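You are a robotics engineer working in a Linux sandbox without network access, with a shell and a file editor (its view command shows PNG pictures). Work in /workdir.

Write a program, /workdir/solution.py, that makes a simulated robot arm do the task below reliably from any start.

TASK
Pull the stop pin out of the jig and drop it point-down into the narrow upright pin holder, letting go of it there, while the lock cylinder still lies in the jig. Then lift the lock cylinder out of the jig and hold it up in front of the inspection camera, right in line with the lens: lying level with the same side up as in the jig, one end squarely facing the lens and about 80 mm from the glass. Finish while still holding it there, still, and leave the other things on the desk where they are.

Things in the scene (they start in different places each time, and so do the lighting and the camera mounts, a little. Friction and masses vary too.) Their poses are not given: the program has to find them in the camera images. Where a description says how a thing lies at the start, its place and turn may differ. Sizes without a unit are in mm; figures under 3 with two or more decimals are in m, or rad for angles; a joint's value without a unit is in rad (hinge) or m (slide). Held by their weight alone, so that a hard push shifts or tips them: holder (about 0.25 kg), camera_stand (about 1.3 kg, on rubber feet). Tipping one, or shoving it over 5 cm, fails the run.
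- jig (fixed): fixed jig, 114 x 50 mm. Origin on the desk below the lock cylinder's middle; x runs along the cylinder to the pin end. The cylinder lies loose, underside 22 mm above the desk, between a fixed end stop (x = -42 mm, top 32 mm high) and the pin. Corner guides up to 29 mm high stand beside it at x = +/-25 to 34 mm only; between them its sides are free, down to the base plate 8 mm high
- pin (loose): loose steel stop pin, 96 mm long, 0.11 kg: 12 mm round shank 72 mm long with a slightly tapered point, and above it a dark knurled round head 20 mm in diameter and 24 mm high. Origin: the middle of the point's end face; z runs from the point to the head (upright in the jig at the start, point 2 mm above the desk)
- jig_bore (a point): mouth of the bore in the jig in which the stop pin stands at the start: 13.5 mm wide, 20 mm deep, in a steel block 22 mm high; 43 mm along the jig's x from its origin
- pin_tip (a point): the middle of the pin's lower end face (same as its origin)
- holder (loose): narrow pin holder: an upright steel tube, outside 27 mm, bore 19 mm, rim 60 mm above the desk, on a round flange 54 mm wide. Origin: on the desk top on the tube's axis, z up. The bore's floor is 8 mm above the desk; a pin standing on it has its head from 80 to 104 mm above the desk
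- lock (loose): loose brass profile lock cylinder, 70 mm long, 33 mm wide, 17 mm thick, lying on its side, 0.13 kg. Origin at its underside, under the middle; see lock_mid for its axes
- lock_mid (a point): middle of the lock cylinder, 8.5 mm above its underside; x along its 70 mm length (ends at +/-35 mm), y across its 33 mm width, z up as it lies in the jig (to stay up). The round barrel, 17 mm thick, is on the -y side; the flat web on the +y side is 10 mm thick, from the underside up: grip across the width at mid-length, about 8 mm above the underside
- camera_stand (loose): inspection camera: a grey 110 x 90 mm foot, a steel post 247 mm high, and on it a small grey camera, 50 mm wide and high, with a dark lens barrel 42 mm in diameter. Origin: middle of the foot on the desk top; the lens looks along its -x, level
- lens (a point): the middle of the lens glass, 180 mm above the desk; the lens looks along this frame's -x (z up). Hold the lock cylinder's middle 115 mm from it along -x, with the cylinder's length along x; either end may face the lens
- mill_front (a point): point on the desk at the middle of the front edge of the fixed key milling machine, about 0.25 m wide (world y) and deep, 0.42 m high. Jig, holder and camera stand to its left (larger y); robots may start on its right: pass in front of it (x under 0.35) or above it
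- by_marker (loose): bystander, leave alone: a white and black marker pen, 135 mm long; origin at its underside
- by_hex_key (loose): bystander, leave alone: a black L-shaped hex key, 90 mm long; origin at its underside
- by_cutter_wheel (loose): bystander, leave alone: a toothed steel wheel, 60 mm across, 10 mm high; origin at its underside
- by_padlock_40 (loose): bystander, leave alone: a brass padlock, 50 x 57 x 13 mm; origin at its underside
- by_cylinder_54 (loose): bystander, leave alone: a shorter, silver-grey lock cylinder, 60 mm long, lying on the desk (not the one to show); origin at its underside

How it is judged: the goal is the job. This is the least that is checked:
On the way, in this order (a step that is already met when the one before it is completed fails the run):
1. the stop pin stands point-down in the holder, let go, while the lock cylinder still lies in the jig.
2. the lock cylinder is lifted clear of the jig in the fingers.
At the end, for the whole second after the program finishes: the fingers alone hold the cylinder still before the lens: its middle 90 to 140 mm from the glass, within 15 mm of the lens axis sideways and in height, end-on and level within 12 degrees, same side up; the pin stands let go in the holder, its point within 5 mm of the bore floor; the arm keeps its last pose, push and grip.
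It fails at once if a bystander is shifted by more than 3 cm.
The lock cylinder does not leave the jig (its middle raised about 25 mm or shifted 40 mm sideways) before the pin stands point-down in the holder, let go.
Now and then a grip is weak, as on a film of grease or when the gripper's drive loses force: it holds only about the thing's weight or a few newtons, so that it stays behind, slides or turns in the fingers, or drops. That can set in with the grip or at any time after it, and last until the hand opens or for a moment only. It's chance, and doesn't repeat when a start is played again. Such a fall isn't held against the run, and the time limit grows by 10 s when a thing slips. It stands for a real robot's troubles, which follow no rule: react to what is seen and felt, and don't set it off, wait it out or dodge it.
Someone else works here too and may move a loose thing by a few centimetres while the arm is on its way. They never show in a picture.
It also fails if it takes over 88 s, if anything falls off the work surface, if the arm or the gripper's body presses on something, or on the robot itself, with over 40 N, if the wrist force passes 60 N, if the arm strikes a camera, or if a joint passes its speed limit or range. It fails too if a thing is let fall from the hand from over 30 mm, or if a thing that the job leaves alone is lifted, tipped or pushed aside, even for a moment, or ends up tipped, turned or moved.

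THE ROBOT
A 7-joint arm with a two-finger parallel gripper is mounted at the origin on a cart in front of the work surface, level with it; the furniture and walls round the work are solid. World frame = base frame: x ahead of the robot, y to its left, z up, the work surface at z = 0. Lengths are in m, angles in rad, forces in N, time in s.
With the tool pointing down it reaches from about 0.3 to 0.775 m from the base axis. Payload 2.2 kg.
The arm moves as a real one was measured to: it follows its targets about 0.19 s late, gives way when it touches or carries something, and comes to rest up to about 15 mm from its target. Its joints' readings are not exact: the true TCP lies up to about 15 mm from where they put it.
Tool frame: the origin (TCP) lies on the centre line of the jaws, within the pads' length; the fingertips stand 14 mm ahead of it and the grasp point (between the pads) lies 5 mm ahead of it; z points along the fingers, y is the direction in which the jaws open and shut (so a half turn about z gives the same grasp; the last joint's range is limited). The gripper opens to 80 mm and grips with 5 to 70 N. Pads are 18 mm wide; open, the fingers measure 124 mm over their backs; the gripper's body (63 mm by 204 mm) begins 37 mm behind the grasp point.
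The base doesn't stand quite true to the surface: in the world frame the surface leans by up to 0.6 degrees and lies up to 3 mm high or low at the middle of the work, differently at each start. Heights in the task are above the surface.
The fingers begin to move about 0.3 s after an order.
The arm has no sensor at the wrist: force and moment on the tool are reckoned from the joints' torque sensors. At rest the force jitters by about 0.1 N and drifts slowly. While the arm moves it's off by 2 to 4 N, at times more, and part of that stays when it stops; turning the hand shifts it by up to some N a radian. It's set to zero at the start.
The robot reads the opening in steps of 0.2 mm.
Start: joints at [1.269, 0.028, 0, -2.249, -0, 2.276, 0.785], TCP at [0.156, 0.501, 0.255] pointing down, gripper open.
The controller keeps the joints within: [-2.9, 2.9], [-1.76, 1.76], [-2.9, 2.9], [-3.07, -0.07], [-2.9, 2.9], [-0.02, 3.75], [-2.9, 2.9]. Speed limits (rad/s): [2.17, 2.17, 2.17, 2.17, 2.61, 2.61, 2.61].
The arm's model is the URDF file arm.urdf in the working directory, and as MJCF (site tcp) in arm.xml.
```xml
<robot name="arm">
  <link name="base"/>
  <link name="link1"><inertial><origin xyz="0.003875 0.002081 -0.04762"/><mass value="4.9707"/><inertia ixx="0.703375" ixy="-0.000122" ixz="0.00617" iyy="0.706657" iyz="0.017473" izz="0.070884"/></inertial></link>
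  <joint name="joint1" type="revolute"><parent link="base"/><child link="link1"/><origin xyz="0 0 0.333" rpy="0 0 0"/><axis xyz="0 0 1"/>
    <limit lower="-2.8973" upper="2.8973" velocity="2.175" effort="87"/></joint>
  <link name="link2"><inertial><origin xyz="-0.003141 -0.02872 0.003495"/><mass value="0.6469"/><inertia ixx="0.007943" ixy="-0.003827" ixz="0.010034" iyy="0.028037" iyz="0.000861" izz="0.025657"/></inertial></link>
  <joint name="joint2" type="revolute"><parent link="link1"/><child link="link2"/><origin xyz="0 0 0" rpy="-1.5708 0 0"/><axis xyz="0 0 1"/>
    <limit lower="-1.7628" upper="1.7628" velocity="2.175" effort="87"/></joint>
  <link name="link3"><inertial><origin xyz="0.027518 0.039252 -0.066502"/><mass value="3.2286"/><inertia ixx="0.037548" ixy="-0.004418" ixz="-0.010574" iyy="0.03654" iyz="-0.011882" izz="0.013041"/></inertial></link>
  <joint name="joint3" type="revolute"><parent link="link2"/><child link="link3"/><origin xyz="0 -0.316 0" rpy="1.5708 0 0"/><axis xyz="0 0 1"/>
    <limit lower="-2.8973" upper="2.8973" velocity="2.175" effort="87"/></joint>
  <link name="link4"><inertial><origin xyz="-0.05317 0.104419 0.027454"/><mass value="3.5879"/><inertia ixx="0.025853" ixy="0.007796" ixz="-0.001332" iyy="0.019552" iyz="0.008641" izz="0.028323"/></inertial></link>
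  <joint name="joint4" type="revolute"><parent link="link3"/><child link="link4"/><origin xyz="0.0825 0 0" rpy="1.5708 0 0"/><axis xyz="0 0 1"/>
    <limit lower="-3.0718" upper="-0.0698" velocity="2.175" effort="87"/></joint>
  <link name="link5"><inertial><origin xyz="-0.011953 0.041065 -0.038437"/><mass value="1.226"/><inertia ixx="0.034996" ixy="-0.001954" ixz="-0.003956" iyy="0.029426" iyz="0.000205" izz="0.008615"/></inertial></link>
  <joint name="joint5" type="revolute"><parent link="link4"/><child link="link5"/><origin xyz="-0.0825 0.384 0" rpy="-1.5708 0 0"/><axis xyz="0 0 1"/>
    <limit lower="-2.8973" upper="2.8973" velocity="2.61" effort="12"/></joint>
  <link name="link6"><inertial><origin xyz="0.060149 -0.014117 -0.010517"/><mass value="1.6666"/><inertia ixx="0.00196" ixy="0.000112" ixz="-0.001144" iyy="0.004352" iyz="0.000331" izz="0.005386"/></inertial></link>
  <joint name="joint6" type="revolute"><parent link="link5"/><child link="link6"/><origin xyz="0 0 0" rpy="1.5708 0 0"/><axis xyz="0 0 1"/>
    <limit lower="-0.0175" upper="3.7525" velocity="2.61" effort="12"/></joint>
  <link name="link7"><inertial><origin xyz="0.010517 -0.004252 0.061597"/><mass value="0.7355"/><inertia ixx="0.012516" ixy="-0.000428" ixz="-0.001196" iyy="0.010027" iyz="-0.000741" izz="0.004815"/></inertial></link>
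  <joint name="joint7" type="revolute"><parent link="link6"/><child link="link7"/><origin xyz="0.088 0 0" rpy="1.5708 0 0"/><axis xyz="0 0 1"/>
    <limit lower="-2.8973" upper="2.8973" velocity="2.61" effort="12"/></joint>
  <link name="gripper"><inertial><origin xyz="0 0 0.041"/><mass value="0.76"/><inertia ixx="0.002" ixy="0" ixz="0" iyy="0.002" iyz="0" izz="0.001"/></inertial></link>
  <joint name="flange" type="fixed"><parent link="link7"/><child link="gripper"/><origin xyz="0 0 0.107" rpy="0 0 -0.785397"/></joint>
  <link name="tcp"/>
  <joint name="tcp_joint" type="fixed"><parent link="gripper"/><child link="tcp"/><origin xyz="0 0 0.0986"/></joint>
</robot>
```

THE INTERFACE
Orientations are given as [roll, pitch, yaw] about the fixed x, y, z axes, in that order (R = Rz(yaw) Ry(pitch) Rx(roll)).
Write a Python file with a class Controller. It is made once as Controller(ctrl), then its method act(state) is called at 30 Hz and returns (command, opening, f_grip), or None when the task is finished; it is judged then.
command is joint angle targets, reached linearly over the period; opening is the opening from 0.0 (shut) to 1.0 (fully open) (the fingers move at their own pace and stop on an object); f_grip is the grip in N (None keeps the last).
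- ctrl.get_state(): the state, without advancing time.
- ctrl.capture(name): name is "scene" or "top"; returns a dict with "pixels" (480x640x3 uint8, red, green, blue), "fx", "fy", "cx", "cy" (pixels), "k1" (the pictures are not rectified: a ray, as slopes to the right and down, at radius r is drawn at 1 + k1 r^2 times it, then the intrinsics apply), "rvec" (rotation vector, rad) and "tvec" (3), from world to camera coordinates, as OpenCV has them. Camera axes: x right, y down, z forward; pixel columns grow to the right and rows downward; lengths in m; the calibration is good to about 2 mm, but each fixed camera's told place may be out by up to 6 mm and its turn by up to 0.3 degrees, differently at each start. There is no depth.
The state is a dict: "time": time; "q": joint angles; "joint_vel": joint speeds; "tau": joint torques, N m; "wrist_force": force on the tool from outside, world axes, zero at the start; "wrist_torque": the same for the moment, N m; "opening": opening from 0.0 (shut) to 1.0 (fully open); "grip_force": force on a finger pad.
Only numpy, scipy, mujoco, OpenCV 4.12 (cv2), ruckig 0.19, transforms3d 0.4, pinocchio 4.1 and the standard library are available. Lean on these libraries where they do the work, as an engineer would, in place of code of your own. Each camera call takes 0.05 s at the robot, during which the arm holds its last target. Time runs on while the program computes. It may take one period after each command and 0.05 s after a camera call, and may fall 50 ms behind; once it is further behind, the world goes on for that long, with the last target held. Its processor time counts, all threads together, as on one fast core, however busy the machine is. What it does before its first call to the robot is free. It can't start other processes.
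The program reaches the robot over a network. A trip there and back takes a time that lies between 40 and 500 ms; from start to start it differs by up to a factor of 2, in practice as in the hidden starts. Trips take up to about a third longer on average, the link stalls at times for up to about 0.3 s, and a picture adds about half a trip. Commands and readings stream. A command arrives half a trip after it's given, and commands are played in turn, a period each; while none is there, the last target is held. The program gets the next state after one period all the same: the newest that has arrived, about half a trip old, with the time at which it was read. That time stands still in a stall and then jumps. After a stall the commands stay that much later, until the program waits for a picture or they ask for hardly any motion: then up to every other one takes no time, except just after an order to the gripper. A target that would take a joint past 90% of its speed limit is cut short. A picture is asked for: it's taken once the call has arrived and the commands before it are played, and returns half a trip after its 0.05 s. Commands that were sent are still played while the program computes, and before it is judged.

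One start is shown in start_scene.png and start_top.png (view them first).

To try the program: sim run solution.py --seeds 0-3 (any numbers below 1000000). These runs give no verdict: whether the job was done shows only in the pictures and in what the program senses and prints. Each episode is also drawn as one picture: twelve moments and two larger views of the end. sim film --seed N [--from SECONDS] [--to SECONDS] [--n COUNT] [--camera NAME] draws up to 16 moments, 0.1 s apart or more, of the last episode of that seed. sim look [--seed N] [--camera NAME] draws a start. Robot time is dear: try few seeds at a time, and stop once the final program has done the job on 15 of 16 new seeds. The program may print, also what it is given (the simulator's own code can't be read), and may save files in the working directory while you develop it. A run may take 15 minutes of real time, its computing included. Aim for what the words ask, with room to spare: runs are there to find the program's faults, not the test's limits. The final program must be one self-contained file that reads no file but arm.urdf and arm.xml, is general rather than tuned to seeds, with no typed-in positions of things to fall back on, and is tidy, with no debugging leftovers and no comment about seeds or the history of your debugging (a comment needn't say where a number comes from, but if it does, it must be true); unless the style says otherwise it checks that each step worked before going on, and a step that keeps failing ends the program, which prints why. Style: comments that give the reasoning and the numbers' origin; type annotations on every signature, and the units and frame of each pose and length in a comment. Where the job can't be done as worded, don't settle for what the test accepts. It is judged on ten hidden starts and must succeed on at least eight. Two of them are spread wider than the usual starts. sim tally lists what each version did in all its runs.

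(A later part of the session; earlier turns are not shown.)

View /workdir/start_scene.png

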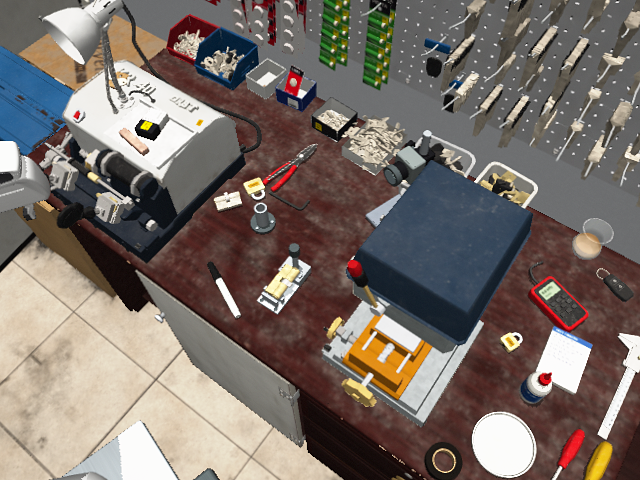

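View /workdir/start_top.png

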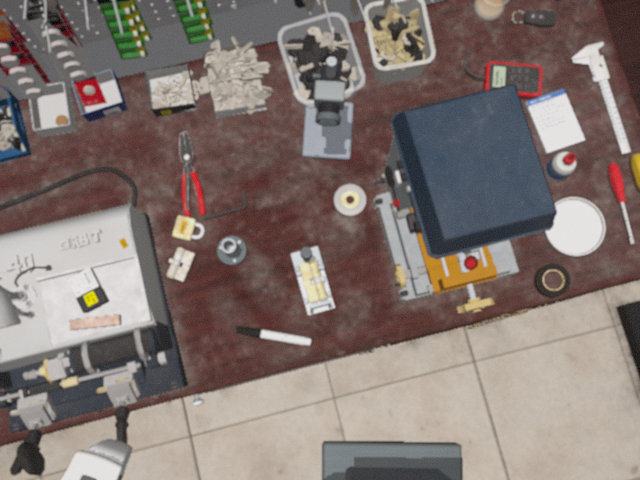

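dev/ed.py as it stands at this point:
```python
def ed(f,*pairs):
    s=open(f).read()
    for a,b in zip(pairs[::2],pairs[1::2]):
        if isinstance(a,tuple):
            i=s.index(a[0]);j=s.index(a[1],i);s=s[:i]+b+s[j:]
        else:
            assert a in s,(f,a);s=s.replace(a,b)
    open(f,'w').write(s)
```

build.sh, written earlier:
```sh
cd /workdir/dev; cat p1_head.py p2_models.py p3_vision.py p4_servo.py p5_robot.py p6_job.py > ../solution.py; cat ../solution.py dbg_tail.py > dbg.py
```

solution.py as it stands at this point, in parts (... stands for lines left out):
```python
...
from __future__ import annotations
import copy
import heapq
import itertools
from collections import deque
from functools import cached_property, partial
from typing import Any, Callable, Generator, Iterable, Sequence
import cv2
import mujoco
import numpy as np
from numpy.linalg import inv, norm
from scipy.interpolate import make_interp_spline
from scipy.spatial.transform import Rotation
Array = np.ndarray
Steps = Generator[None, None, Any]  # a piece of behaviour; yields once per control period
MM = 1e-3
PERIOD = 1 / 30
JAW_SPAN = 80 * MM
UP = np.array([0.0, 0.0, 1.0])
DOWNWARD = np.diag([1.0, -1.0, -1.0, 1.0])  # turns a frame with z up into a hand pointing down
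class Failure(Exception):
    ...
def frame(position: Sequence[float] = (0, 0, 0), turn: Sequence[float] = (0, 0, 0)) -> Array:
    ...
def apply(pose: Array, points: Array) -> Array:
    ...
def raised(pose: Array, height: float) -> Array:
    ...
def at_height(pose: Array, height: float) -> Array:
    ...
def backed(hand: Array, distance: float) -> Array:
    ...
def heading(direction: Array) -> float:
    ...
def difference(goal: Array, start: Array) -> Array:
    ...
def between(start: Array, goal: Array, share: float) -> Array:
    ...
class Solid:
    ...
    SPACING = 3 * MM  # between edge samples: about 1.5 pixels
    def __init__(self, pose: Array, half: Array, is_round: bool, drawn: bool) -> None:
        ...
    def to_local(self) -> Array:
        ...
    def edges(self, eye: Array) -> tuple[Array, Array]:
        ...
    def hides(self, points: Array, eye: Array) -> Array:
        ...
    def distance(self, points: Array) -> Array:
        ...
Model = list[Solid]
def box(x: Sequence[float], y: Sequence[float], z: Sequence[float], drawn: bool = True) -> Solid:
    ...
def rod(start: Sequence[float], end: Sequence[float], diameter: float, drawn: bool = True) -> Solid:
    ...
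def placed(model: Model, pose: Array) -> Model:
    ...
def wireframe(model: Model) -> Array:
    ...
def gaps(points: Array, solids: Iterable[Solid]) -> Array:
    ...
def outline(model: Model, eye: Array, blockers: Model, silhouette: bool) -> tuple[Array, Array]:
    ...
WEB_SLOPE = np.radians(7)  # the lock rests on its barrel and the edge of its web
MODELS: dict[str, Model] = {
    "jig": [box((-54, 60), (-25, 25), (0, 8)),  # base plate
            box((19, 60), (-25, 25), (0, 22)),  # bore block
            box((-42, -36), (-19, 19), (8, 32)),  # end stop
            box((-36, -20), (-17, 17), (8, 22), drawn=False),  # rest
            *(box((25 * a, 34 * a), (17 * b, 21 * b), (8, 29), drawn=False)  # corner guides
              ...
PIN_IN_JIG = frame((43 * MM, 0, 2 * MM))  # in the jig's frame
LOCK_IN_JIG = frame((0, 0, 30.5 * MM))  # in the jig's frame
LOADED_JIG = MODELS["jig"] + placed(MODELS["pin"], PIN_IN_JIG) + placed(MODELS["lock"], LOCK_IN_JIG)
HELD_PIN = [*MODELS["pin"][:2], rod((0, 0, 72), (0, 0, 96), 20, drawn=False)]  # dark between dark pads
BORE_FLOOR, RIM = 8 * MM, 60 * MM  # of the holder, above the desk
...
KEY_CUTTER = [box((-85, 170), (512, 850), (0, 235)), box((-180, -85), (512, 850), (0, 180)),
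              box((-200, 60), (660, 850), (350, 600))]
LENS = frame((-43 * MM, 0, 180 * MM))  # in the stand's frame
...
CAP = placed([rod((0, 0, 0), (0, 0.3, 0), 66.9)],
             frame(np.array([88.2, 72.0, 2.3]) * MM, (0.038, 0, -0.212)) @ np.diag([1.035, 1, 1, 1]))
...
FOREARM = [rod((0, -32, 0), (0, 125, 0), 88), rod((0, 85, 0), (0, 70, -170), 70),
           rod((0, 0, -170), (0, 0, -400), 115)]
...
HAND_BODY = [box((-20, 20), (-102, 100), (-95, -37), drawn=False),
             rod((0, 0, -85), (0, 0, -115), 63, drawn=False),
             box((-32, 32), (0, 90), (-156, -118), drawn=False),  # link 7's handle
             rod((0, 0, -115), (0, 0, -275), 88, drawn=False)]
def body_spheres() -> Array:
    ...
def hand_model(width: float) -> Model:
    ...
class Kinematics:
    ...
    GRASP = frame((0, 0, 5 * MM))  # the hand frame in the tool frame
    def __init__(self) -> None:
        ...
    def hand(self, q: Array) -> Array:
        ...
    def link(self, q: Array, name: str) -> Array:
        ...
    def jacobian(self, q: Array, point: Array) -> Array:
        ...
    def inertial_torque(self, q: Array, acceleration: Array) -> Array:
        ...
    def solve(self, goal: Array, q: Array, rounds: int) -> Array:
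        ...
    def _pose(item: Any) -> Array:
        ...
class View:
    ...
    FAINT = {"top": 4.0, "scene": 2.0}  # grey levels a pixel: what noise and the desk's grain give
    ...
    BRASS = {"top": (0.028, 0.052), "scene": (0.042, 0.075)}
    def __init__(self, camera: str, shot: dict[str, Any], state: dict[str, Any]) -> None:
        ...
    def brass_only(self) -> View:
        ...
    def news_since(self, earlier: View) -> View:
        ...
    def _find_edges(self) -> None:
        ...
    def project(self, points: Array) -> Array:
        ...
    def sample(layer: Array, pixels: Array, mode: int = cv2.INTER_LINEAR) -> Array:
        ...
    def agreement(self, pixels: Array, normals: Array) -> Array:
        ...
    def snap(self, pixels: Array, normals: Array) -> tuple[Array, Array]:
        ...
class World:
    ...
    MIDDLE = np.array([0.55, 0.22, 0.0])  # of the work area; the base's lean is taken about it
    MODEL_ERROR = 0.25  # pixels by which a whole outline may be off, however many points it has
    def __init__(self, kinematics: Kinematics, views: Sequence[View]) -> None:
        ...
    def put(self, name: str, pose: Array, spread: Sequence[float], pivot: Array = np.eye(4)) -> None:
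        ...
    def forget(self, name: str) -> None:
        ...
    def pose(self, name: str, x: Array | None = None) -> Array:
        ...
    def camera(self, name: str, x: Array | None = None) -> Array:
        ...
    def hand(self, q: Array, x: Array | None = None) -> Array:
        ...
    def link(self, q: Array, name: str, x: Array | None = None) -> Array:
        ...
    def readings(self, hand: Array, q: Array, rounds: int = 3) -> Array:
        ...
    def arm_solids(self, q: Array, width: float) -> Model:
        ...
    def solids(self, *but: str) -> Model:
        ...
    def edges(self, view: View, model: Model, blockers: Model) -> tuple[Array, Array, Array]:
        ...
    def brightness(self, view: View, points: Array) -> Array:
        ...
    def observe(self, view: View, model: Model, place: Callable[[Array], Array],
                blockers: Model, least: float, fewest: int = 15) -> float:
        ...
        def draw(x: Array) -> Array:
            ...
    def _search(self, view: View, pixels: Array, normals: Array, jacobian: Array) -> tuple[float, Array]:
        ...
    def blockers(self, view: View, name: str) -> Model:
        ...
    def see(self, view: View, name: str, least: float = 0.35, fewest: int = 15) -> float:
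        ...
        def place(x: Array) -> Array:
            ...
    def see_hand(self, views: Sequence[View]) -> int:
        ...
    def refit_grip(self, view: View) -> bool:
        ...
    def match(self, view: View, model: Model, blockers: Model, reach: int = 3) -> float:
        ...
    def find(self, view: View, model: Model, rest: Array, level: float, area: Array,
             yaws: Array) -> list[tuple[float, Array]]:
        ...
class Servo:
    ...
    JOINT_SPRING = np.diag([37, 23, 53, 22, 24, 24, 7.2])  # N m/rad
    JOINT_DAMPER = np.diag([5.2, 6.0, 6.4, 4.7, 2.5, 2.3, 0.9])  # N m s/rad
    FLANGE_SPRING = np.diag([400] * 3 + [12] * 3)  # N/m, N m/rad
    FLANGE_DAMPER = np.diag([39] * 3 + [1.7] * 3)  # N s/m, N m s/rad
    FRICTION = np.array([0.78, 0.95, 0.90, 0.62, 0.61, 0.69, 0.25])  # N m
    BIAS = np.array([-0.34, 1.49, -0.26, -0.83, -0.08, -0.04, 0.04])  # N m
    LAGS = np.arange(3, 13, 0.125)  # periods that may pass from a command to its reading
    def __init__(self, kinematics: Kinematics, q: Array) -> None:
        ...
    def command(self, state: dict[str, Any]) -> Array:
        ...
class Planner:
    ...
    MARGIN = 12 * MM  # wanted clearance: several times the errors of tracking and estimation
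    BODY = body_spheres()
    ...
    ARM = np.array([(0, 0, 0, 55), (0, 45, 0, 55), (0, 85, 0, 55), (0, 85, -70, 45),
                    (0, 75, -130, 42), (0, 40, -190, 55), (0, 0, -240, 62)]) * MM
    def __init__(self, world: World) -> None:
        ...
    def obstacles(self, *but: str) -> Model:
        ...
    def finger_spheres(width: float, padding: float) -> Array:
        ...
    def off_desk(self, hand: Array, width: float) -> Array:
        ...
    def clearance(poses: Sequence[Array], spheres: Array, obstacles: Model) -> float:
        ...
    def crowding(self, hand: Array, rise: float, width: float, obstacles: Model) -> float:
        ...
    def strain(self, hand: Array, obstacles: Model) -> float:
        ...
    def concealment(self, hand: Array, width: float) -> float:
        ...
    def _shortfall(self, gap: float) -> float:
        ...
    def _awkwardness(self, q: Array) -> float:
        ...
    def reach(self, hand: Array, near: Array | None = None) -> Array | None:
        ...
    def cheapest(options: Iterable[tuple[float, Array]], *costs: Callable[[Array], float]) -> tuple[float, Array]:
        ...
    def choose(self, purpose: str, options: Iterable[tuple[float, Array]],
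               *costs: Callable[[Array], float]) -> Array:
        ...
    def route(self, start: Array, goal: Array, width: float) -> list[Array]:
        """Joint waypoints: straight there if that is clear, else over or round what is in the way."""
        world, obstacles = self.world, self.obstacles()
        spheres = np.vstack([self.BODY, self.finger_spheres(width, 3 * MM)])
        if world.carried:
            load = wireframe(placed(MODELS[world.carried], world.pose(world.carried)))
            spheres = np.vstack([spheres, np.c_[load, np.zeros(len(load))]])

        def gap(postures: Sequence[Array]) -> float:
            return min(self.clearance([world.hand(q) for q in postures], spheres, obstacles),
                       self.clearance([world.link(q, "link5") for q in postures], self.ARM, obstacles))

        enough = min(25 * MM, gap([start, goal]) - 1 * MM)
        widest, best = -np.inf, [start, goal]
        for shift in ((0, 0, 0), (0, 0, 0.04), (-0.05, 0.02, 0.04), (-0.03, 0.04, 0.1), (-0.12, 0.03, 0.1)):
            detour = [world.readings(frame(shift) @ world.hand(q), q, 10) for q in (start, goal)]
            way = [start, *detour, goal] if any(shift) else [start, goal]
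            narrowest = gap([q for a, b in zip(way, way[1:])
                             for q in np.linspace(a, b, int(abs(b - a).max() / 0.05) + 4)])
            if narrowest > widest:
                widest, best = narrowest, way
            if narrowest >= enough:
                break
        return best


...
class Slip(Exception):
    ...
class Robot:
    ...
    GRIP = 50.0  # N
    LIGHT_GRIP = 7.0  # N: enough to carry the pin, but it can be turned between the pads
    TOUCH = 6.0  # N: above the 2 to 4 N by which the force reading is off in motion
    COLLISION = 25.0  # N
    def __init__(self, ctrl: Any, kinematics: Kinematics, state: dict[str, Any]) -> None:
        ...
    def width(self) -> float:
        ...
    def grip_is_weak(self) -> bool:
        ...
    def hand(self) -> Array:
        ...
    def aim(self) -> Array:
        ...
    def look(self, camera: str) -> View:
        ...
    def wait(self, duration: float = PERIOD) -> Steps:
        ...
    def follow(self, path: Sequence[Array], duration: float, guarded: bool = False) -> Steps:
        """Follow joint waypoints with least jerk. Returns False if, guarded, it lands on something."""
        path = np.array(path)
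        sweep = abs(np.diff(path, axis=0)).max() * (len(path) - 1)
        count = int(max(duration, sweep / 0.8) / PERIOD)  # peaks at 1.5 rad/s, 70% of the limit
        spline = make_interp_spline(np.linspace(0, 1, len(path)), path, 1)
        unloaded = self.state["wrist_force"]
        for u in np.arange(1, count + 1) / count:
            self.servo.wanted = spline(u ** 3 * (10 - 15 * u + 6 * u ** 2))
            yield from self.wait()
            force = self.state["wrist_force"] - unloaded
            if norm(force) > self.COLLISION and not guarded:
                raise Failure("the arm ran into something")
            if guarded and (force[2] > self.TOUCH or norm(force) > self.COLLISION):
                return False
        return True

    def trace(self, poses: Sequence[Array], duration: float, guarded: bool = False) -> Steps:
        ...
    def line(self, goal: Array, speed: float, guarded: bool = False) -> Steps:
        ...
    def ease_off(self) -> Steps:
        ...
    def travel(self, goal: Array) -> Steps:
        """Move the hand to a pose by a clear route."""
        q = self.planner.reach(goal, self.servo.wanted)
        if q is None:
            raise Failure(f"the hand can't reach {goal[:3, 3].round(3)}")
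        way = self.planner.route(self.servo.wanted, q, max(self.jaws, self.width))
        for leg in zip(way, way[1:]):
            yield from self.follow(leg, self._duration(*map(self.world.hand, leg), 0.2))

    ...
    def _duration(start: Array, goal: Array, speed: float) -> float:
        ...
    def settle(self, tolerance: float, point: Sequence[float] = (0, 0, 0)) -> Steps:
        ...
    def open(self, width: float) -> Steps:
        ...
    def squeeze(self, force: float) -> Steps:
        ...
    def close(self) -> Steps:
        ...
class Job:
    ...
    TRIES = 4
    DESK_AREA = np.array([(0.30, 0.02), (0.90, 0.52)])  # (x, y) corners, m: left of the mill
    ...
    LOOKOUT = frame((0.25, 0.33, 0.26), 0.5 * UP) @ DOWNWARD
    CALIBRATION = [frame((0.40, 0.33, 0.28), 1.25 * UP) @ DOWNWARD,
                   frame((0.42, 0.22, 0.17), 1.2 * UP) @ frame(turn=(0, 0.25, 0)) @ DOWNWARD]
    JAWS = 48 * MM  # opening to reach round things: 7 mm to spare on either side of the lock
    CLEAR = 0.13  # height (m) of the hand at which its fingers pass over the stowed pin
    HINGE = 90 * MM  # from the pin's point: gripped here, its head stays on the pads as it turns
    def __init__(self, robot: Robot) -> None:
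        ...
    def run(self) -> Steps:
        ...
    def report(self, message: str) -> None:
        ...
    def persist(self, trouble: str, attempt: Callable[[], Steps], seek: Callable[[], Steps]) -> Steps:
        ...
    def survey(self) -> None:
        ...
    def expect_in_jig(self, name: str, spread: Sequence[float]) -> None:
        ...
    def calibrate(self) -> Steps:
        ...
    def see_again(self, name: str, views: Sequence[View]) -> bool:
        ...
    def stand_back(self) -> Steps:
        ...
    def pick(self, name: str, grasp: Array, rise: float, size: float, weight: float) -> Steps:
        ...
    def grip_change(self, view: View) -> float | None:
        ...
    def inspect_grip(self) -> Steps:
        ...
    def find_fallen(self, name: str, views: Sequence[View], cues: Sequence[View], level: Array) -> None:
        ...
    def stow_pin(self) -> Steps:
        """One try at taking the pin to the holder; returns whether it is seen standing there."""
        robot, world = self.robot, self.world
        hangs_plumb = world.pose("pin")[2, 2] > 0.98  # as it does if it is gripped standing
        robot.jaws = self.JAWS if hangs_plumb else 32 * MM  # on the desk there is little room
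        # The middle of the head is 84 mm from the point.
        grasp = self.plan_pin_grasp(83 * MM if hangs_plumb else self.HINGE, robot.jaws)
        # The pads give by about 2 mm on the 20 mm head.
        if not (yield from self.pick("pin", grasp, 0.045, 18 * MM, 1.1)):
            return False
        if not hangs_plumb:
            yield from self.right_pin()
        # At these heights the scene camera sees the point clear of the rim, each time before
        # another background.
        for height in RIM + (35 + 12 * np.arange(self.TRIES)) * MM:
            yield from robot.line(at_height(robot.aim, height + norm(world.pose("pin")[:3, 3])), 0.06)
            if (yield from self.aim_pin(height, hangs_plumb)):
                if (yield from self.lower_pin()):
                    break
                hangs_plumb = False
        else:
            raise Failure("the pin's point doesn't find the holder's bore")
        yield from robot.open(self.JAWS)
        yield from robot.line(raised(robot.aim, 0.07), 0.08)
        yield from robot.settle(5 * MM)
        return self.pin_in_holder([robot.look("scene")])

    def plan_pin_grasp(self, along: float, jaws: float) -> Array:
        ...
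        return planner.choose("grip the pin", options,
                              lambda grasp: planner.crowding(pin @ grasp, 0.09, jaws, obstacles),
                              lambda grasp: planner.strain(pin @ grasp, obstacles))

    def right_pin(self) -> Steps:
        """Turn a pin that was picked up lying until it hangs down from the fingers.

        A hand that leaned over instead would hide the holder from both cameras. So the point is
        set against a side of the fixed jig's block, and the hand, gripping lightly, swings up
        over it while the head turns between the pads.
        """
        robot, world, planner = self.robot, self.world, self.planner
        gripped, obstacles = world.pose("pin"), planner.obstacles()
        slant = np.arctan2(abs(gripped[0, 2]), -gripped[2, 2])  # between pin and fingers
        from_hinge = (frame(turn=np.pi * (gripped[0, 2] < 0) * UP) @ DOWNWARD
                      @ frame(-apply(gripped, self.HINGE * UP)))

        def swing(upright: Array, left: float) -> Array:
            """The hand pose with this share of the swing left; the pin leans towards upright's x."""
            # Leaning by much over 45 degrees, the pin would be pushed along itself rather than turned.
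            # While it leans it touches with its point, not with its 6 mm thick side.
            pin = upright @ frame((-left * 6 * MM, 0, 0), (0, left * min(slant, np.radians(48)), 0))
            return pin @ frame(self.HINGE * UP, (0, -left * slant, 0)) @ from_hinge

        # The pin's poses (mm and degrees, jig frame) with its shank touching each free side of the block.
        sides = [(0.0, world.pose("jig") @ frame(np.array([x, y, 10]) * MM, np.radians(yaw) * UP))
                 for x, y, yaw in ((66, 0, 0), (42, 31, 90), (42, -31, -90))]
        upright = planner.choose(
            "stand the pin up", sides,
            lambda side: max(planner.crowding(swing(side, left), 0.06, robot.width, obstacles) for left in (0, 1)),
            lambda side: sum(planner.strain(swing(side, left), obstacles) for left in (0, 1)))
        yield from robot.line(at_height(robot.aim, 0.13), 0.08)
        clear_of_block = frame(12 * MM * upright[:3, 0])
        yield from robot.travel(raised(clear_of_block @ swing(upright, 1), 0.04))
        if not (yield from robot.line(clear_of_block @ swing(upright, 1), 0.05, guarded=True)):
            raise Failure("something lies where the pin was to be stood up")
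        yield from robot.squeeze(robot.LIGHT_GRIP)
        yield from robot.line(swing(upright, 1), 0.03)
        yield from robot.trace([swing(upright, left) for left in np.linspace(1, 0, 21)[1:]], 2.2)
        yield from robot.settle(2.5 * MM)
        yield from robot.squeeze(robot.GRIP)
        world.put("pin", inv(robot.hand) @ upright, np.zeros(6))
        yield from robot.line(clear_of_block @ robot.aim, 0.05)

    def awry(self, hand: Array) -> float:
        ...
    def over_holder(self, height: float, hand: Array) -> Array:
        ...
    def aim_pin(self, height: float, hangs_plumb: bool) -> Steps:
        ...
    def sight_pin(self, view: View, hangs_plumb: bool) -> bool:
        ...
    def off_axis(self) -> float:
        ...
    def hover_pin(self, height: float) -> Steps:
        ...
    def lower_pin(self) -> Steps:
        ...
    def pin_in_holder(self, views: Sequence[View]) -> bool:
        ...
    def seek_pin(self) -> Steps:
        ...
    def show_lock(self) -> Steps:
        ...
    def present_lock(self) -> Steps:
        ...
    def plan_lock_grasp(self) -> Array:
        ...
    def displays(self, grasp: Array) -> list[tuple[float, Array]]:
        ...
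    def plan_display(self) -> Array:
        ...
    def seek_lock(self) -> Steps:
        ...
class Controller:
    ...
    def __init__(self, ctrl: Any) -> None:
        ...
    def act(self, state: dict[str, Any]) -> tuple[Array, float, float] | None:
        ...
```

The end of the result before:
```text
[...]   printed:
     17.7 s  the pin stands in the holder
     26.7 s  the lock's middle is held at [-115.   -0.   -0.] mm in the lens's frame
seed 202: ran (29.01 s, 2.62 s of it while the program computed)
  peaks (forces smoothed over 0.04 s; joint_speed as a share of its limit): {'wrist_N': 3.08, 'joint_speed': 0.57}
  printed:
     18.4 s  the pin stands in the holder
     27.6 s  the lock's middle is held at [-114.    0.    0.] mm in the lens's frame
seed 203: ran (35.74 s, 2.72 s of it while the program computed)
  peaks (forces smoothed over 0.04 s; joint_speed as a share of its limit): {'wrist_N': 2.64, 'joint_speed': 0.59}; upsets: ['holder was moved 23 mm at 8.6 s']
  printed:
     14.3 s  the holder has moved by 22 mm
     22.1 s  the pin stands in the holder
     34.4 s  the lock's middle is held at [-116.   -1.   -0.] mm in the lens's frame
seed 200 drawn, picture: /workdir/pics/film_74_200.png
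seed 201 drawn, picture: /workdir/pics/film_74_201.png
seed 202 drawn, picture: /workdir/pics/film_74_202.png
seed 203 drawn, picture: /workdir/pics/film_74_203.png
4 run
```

```bash
cd /workdir/dev && python - <<'E'
from ed import ed
ed('p6_job.py',
"While it leans it touches with its point, not with its 6 mm thick side.","Leaning, it touches with its point; upright, with its shank, 6 mm from its axis.",
"A hand that leaned over instead would hide the holder from both cameras. So the point is","A hand that leaned over instead could hide the holder from both cameras. So the point is",
"at_height(robot.aim, 0.13), 0.08","at_height(robot.aim, self.CLEAR), 0.08",
"# between pin and fingers","# rad, between pin and fingers",
'''        # The middle of the head is 84 mm from the point.
''','''        # The head lies 72 to 96 mm from the point.
''')
ed('p5_robot.py',"raise Failure(f\"the hand can't reach {goal[:3, 3].round(3)}\")","raise Failure(f\"the hand can't reach {goal[:3, 3].round(3)} m\")",
'''"""Follow joint waypoints with least jerk. Returns False if, guarded, it lands on something."""''','''"""Follow joint waypoints (rad) with least jerk. Returns False if, guarded, it lands on something."""''',
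'''        for shift in ((0, 0, 0), (0, 0, 0.04)''','''        # Detours (m, desk frame) lead up, and towards the robot, away from the mill and the stand.
        for shift in ((0, 0, 0), (0, 0, 0.04)''')
E
sh build.sh; python -m pyflakes ../solution.py; cd ..; python - <<'E'
import ast
t=ast.parse(open('solution.py').read())
for n in ast.walk(t):
    if isinstance(n,ast.FunctionDef):
        a=[x for x in n.args.args+([n.args.vararg] if n.args.vararg else []) if x.arg!='self' and x.annotation is None]
        if a or n.returns is None: print('unannotated',n.name)
src=open('solution.py').read()
import re
for n in ast.walk(t):
    if isinstance(n,ast.FunctionDef) and len(re.findall(r'\b'+n.name+r'\b',src))<2: print('unused',n.name)
for c in set(re.findall(r'\b[A-Z][A-Z_]{2,}\b',src)):
    if len(re.findall(r'\b'+c+r'\b',src))<2: print('unused',c)
E
grep -n -i "seed\|debug\|todo" solution.py; wc -l solution.py
cat > dev/ends.py <<'E'
import sys,glob,cv2,numpy as np,os
L=[]
for s in sys.argv[1:]:
    f=max(glob.glob(f'/workdir/pics/film_*_{s}.png'),key=os.path.getmtime); im=cv2.imread(f)[675:]
    a=np.hstack([im[40:340,120:470],im[40:340,700:1050]]).copy(); cv2.putText(a,s,(4,18),0,.6,(0,255,255),2); L.append(cv2.resize(a,None,fx=1.3,fy=1.3,interpolation=cv2.INTER_CUBIC))
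cv2.imwrite('/workdir/dev/a.png',np.vstack([np.hstack(L[i:i+2]) for i in range(0,len(L),2)]))
E
python dev/ends.py 200 201 202 203
```

View /workdir/dev/a.png

```text
unused act
unused INTER_LINEAR
unused TM_CCORR
unused INTER_CUBIC
1574 solution.py
```

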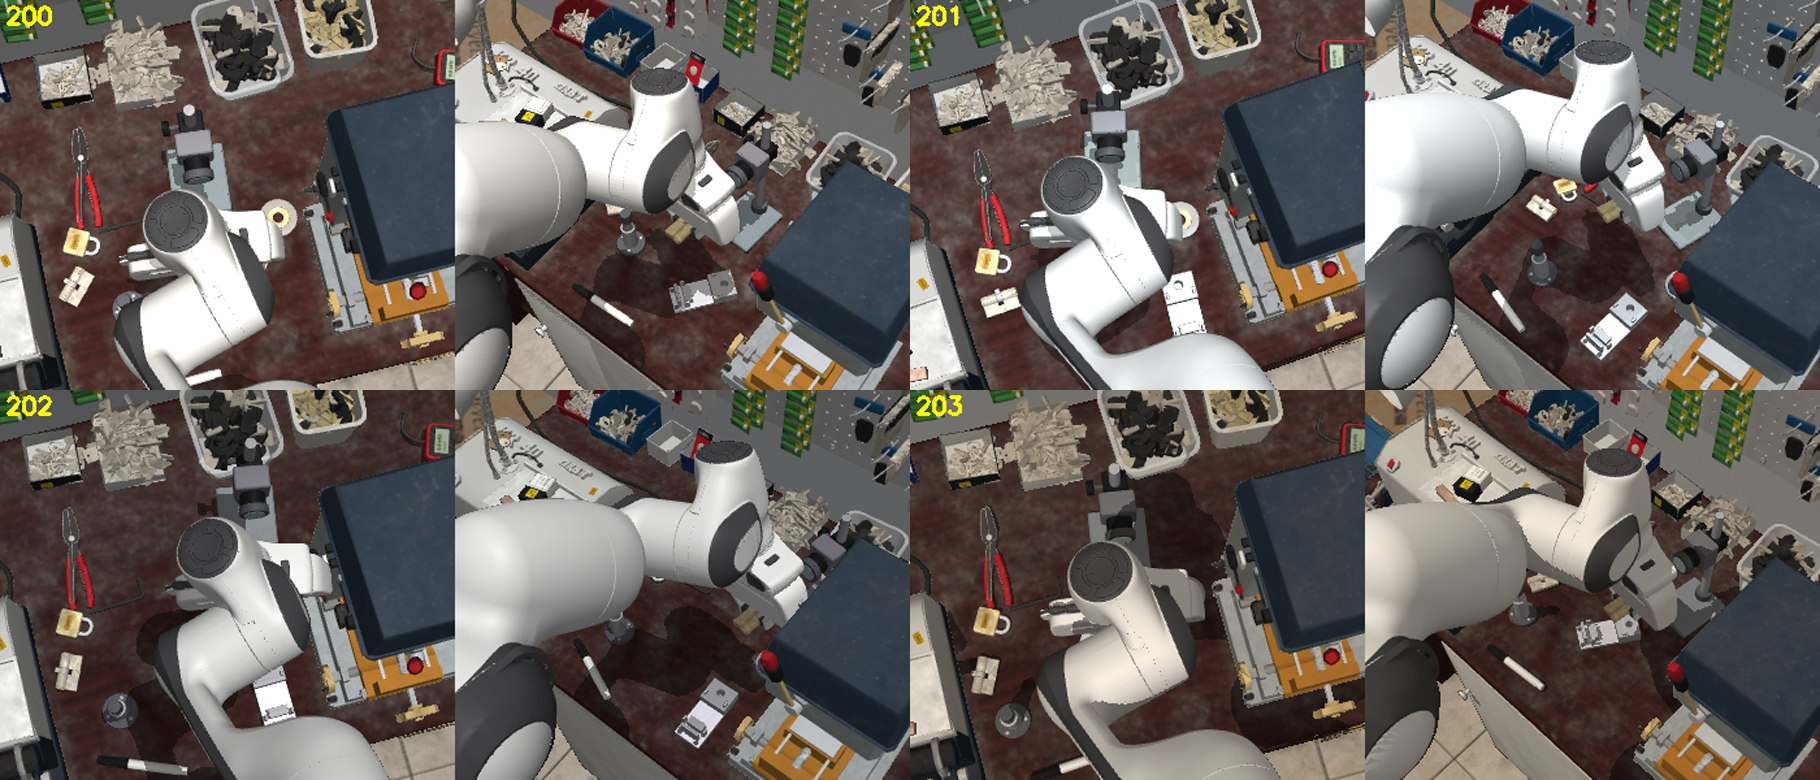

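```bash
cd /workdir; md5sum solution.py; sim run solution.py --seeds 204-207 | grep -v "printed:\|drawn"; python dev/ends.py 204 205 206 207
```

View /workdir/dev/a.png

```text
76122bda8f9323e0269c0bf1e728a7a3  solution.py
seed 204: ran (34.59 s, 3.34 s of it while the program computed)
  peaks (forces smoothed over 0.04 s; joint_speed as a share of its limit): {'wrist_N': 3.73, 'joint_speed': 0.65}
     18.1 s  the pin stands in the holder
     27.6 s  taking a closer look at the lock in the fingers
     33.2 s  the lock's middle is held at [-116.   -1.    1.] mm in the lens's frame
seed 205: ran (32.67 s, 2.48 s of it while the program computed)
  peaks (forces smoothed over 0.04 s; joint_speed as a share of its limit): {'wrist_N': 4.68, 'joint_speed': 0.56}; upsets: ['holder was moved 21 mm at 5.2 s']
     13.6 s  the holder has moved by 21 mm
     21.5 s  the pin stands in the holder
     31.3 s  the lock's middle is held at [-115.   -0.   -1.] mm in the lens's frame
seed 206: ran (30.79 s, 2.46 s of it while the program computed)
  peaks (forces smoothed over 0.04 s; joint_speed as a share of its limit): {'wrist_N': 2.62, 'joint_speed': 0.49}; upsets: ['holder was moved 22 mm at 6.6 s']
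     12.7 s  the holder has moved by 22 mm
     19.9 s  the pin stands in the holder
     29.4 s  the lock's middle is held at [-114.   -1.   -1.] mm in the lens's frame
seed 207: ran (29.94 s, 2.3 s of it while the program computed)
  peaks (forces smoothed over 0.04 s; joint_speed as a share of its limit): {'wrist_N': 3.59, 'joint_speed': 0.59}; upsets: ['holder was moved 16 mm at 2.8 s']
     12.9 s  the holder has moved by 16 mm
     19.2 s  the pin stands in the holder
     28.6 s  the lock's middle is held at [-115.   -0.   -0.] mm in the lens's frame
4 run
```

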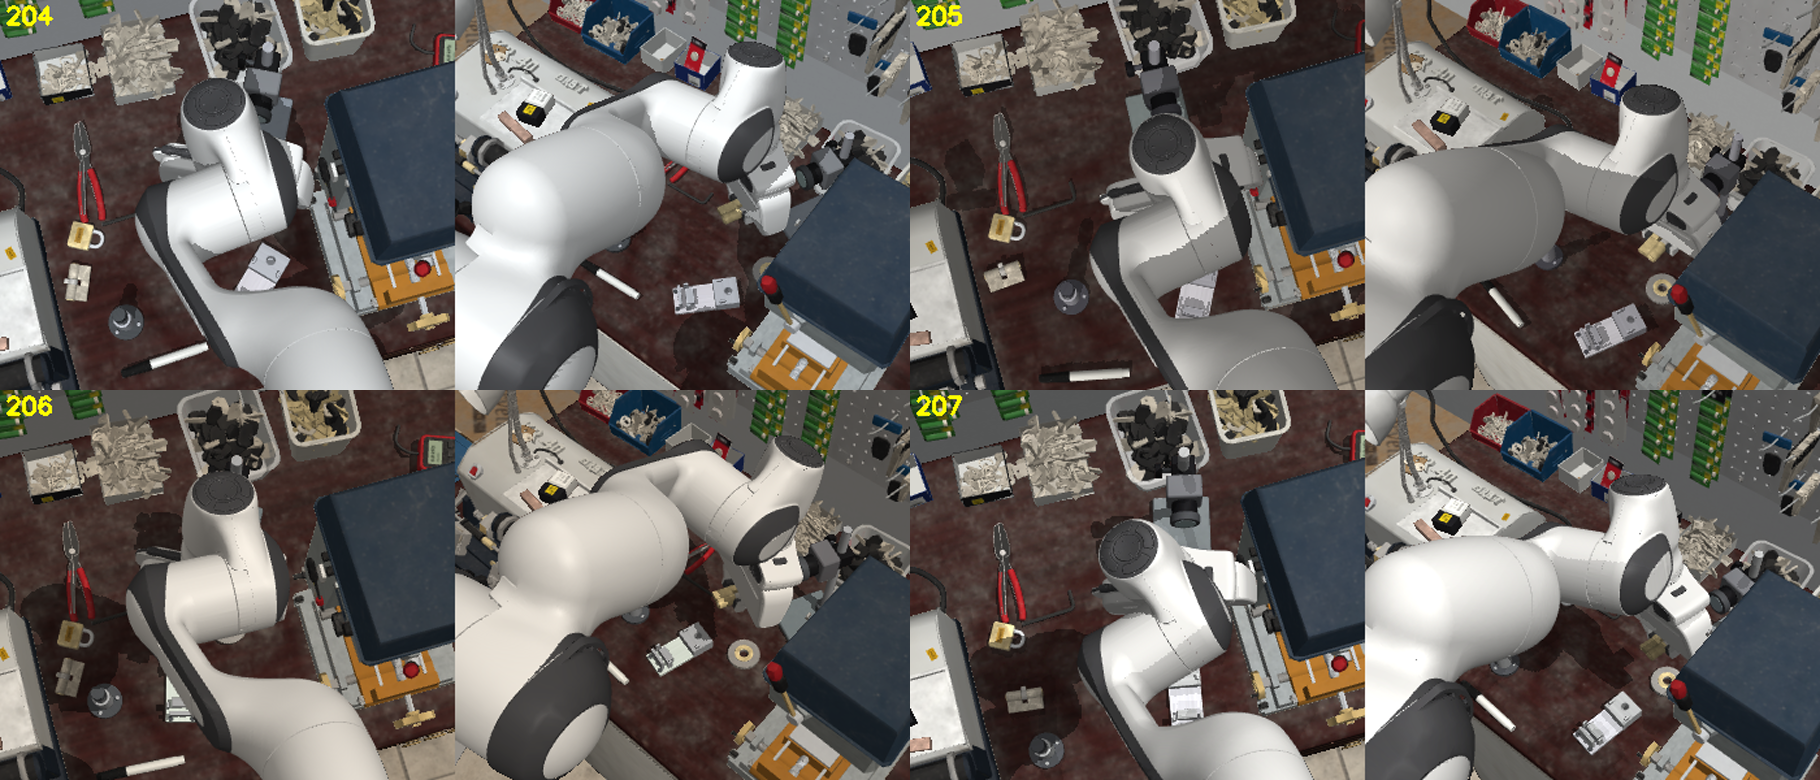

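```bash
cd /workdir; sim run solution.py --seeds 208-211 | grep -v "printed:\|drawn"; python dev/ends.py 208 209 210 211
```

View /workdir/dev/a.png

```text
seed 208: ran (33.16 s, 2.67 s of it while the program computed)
  peaks (forces smoothed over 0.04 s; joint_speed as a share of its limit): {'wrist_N': 3.79, 'joint_speed': 0.59}
     19.3 s  the pin stands in the holder
     31.8 s  the lock's middle is held at [-114.   -1.    1.] mm in the lens's frame
seed 209: ran (29.93 s, 2.41 s of it while the program computed)
  peaks (forces smoothed over 0.04 s; joint_speed as a share of its limit): {'wrist_N': 3.8, 'joint_speed': 0.59}
     18.8 s  the pin stands in the holder
     28.6 s  the lock's middle is held at [-115.   -1.    0.] mm in the lens's frame
seed 210: ran (29.92 s, 2.44 s of it while the program computed)
  peaks (forces smoothed over 0.04 s; joint_speed as a share of its limit): {'wrist_N': 4.54, 'joint_speed': 0.5}; upsets: ['holder was moved 23 mm at 6.5 s']
     12.6 s  the holder has moved by 23 mm
     19.6 s  the pin stands in the holder
     28.6 s  the lock's middle is held at [-115.    0.    0.] mm in the lens's frame
seed 211: ran (42.68 s, 4.21 s of it while the program computed)
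  peaks (forces smoothed over 0.04 s; joint_speed as a share of its limit): {'wrist_N': 4.97, 'joint_speed': 0.59}; upsets: ['holder was moved 22 mm at 5.1 s']
     13.7 s  the holder has moved by 22 mm
     22.3 s  the pin stands in the holder
     34.6 s  taking a closer look at the lock in the fingers
     41.3 s  the lock's middle is held at [-114.    1.   -1.] mm in the lens's frame
4 run
```

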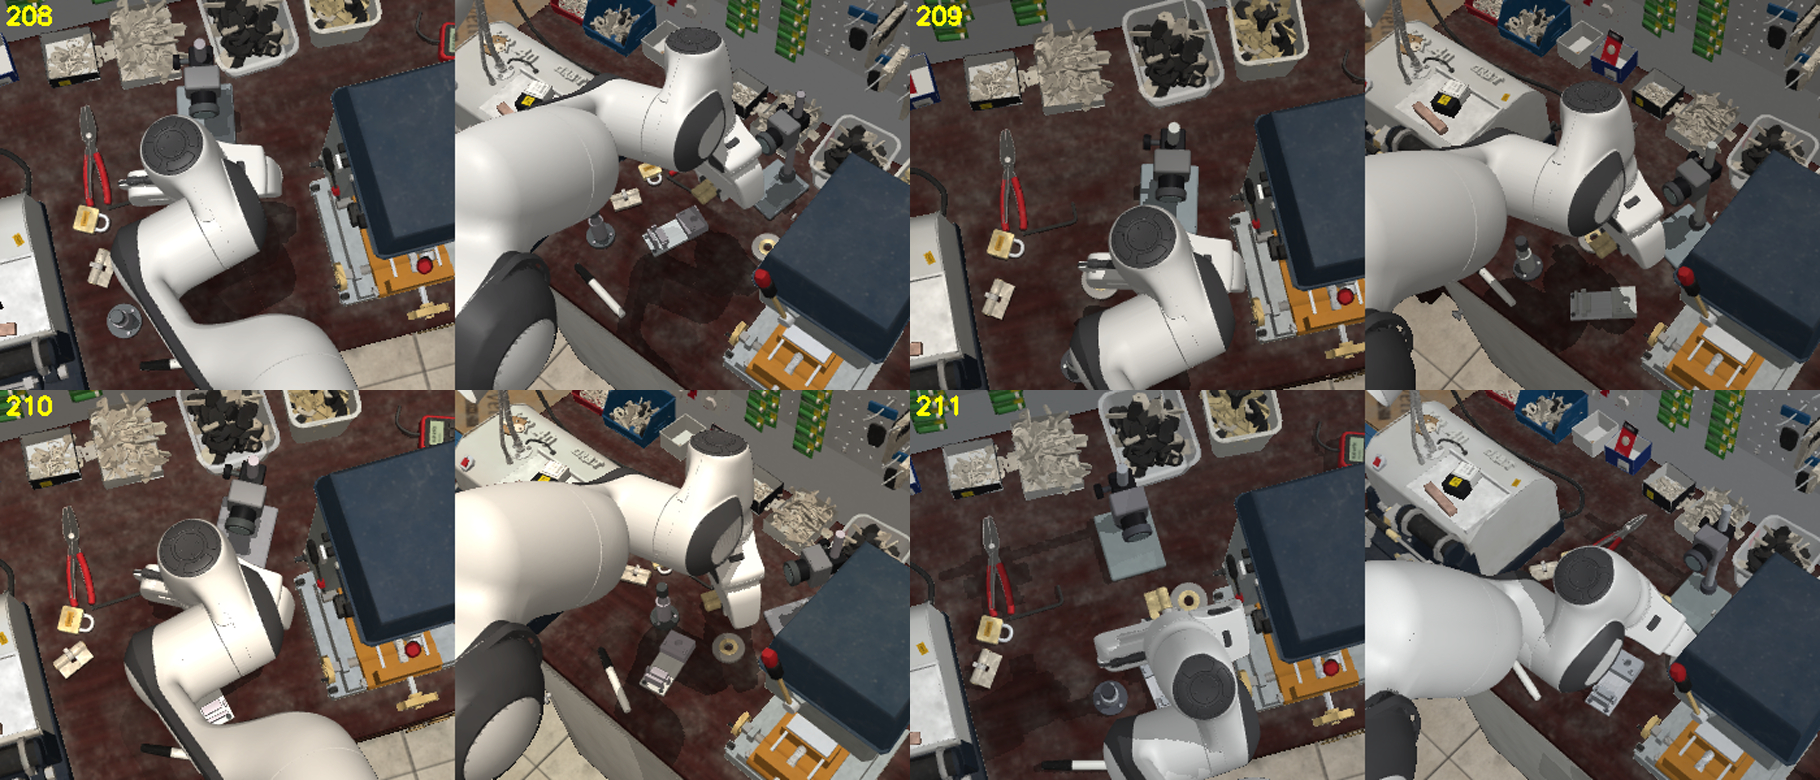

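```bash
cd /workdir; sim run solution.py --seeds 212-215 | grep -v "printed:\|drawn"; python dev/ends.py 212 213 214 215
```

View /workdir/dev/a.png

```text
seed 212: ran (29.32 s, 2.36 s of it while the program computed)
  peaks (forces smoothed over 0.04 s; joint_speed as a share of its limit): {'wrist_N': 2.55, 'joint_speed': 0.5}
     18.7 s  the pin stands in the holder
     27.9 s  the lock's middle is held at [-114.   -1.   -1.] mm in the lens's frame
seed 213: ran (52.31 s, 6.48 s of it while the program computed)
  peaks (forces smoothed over 0.04 s; joint_speed as a share of its limit): {'wrist_N': 3.58, 'joint_speed': 0.6}
     17.7 s  the pin stands in the holder
     29.8 s  taking a closer look at the lock in the fingers
     36.8 s  taking a closer look at the lock in the fingers
     44.0 s  taking a closer look at the lock in the fingers
    Giving up: the pictures don't confirm that the lock cylinder is in line with the lens
seed 214: ran (30.15 s, 2.58 s of it while the program computed)
  peaks (forces smoothed over 0.04 s; joint_speed as a share of its limit): {'wrist_N': 3.56, 'joint_speed': 0.59}; upsets: ['holder was moved 24 mm at 6.2 s']
     12.5 s  the holder has moved by 23 mm
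     19.6 s  the pin stands in the holder
     28.8 s  the lock's middle is held at [-114.    0.    1.] mm in the lens's frame
seed 215: ran (30.99 s, 2.42 s of it while the program computed)
  peaks (forces smoothed over 0.04 s; joint_speed as a share of its limit): {'wrist_N': 2.39, 'joint_speed': 0.54}; upsets: ['holder was moved 25 mm at 4.7 s']
     13.2 s  the holder has moved by 25 mm
     20.3 s  the pin stands in the holder
     29.6 s  the lock's middle is held at [-115.   -0.   -1.] mm in the lens's frame
4 run
```

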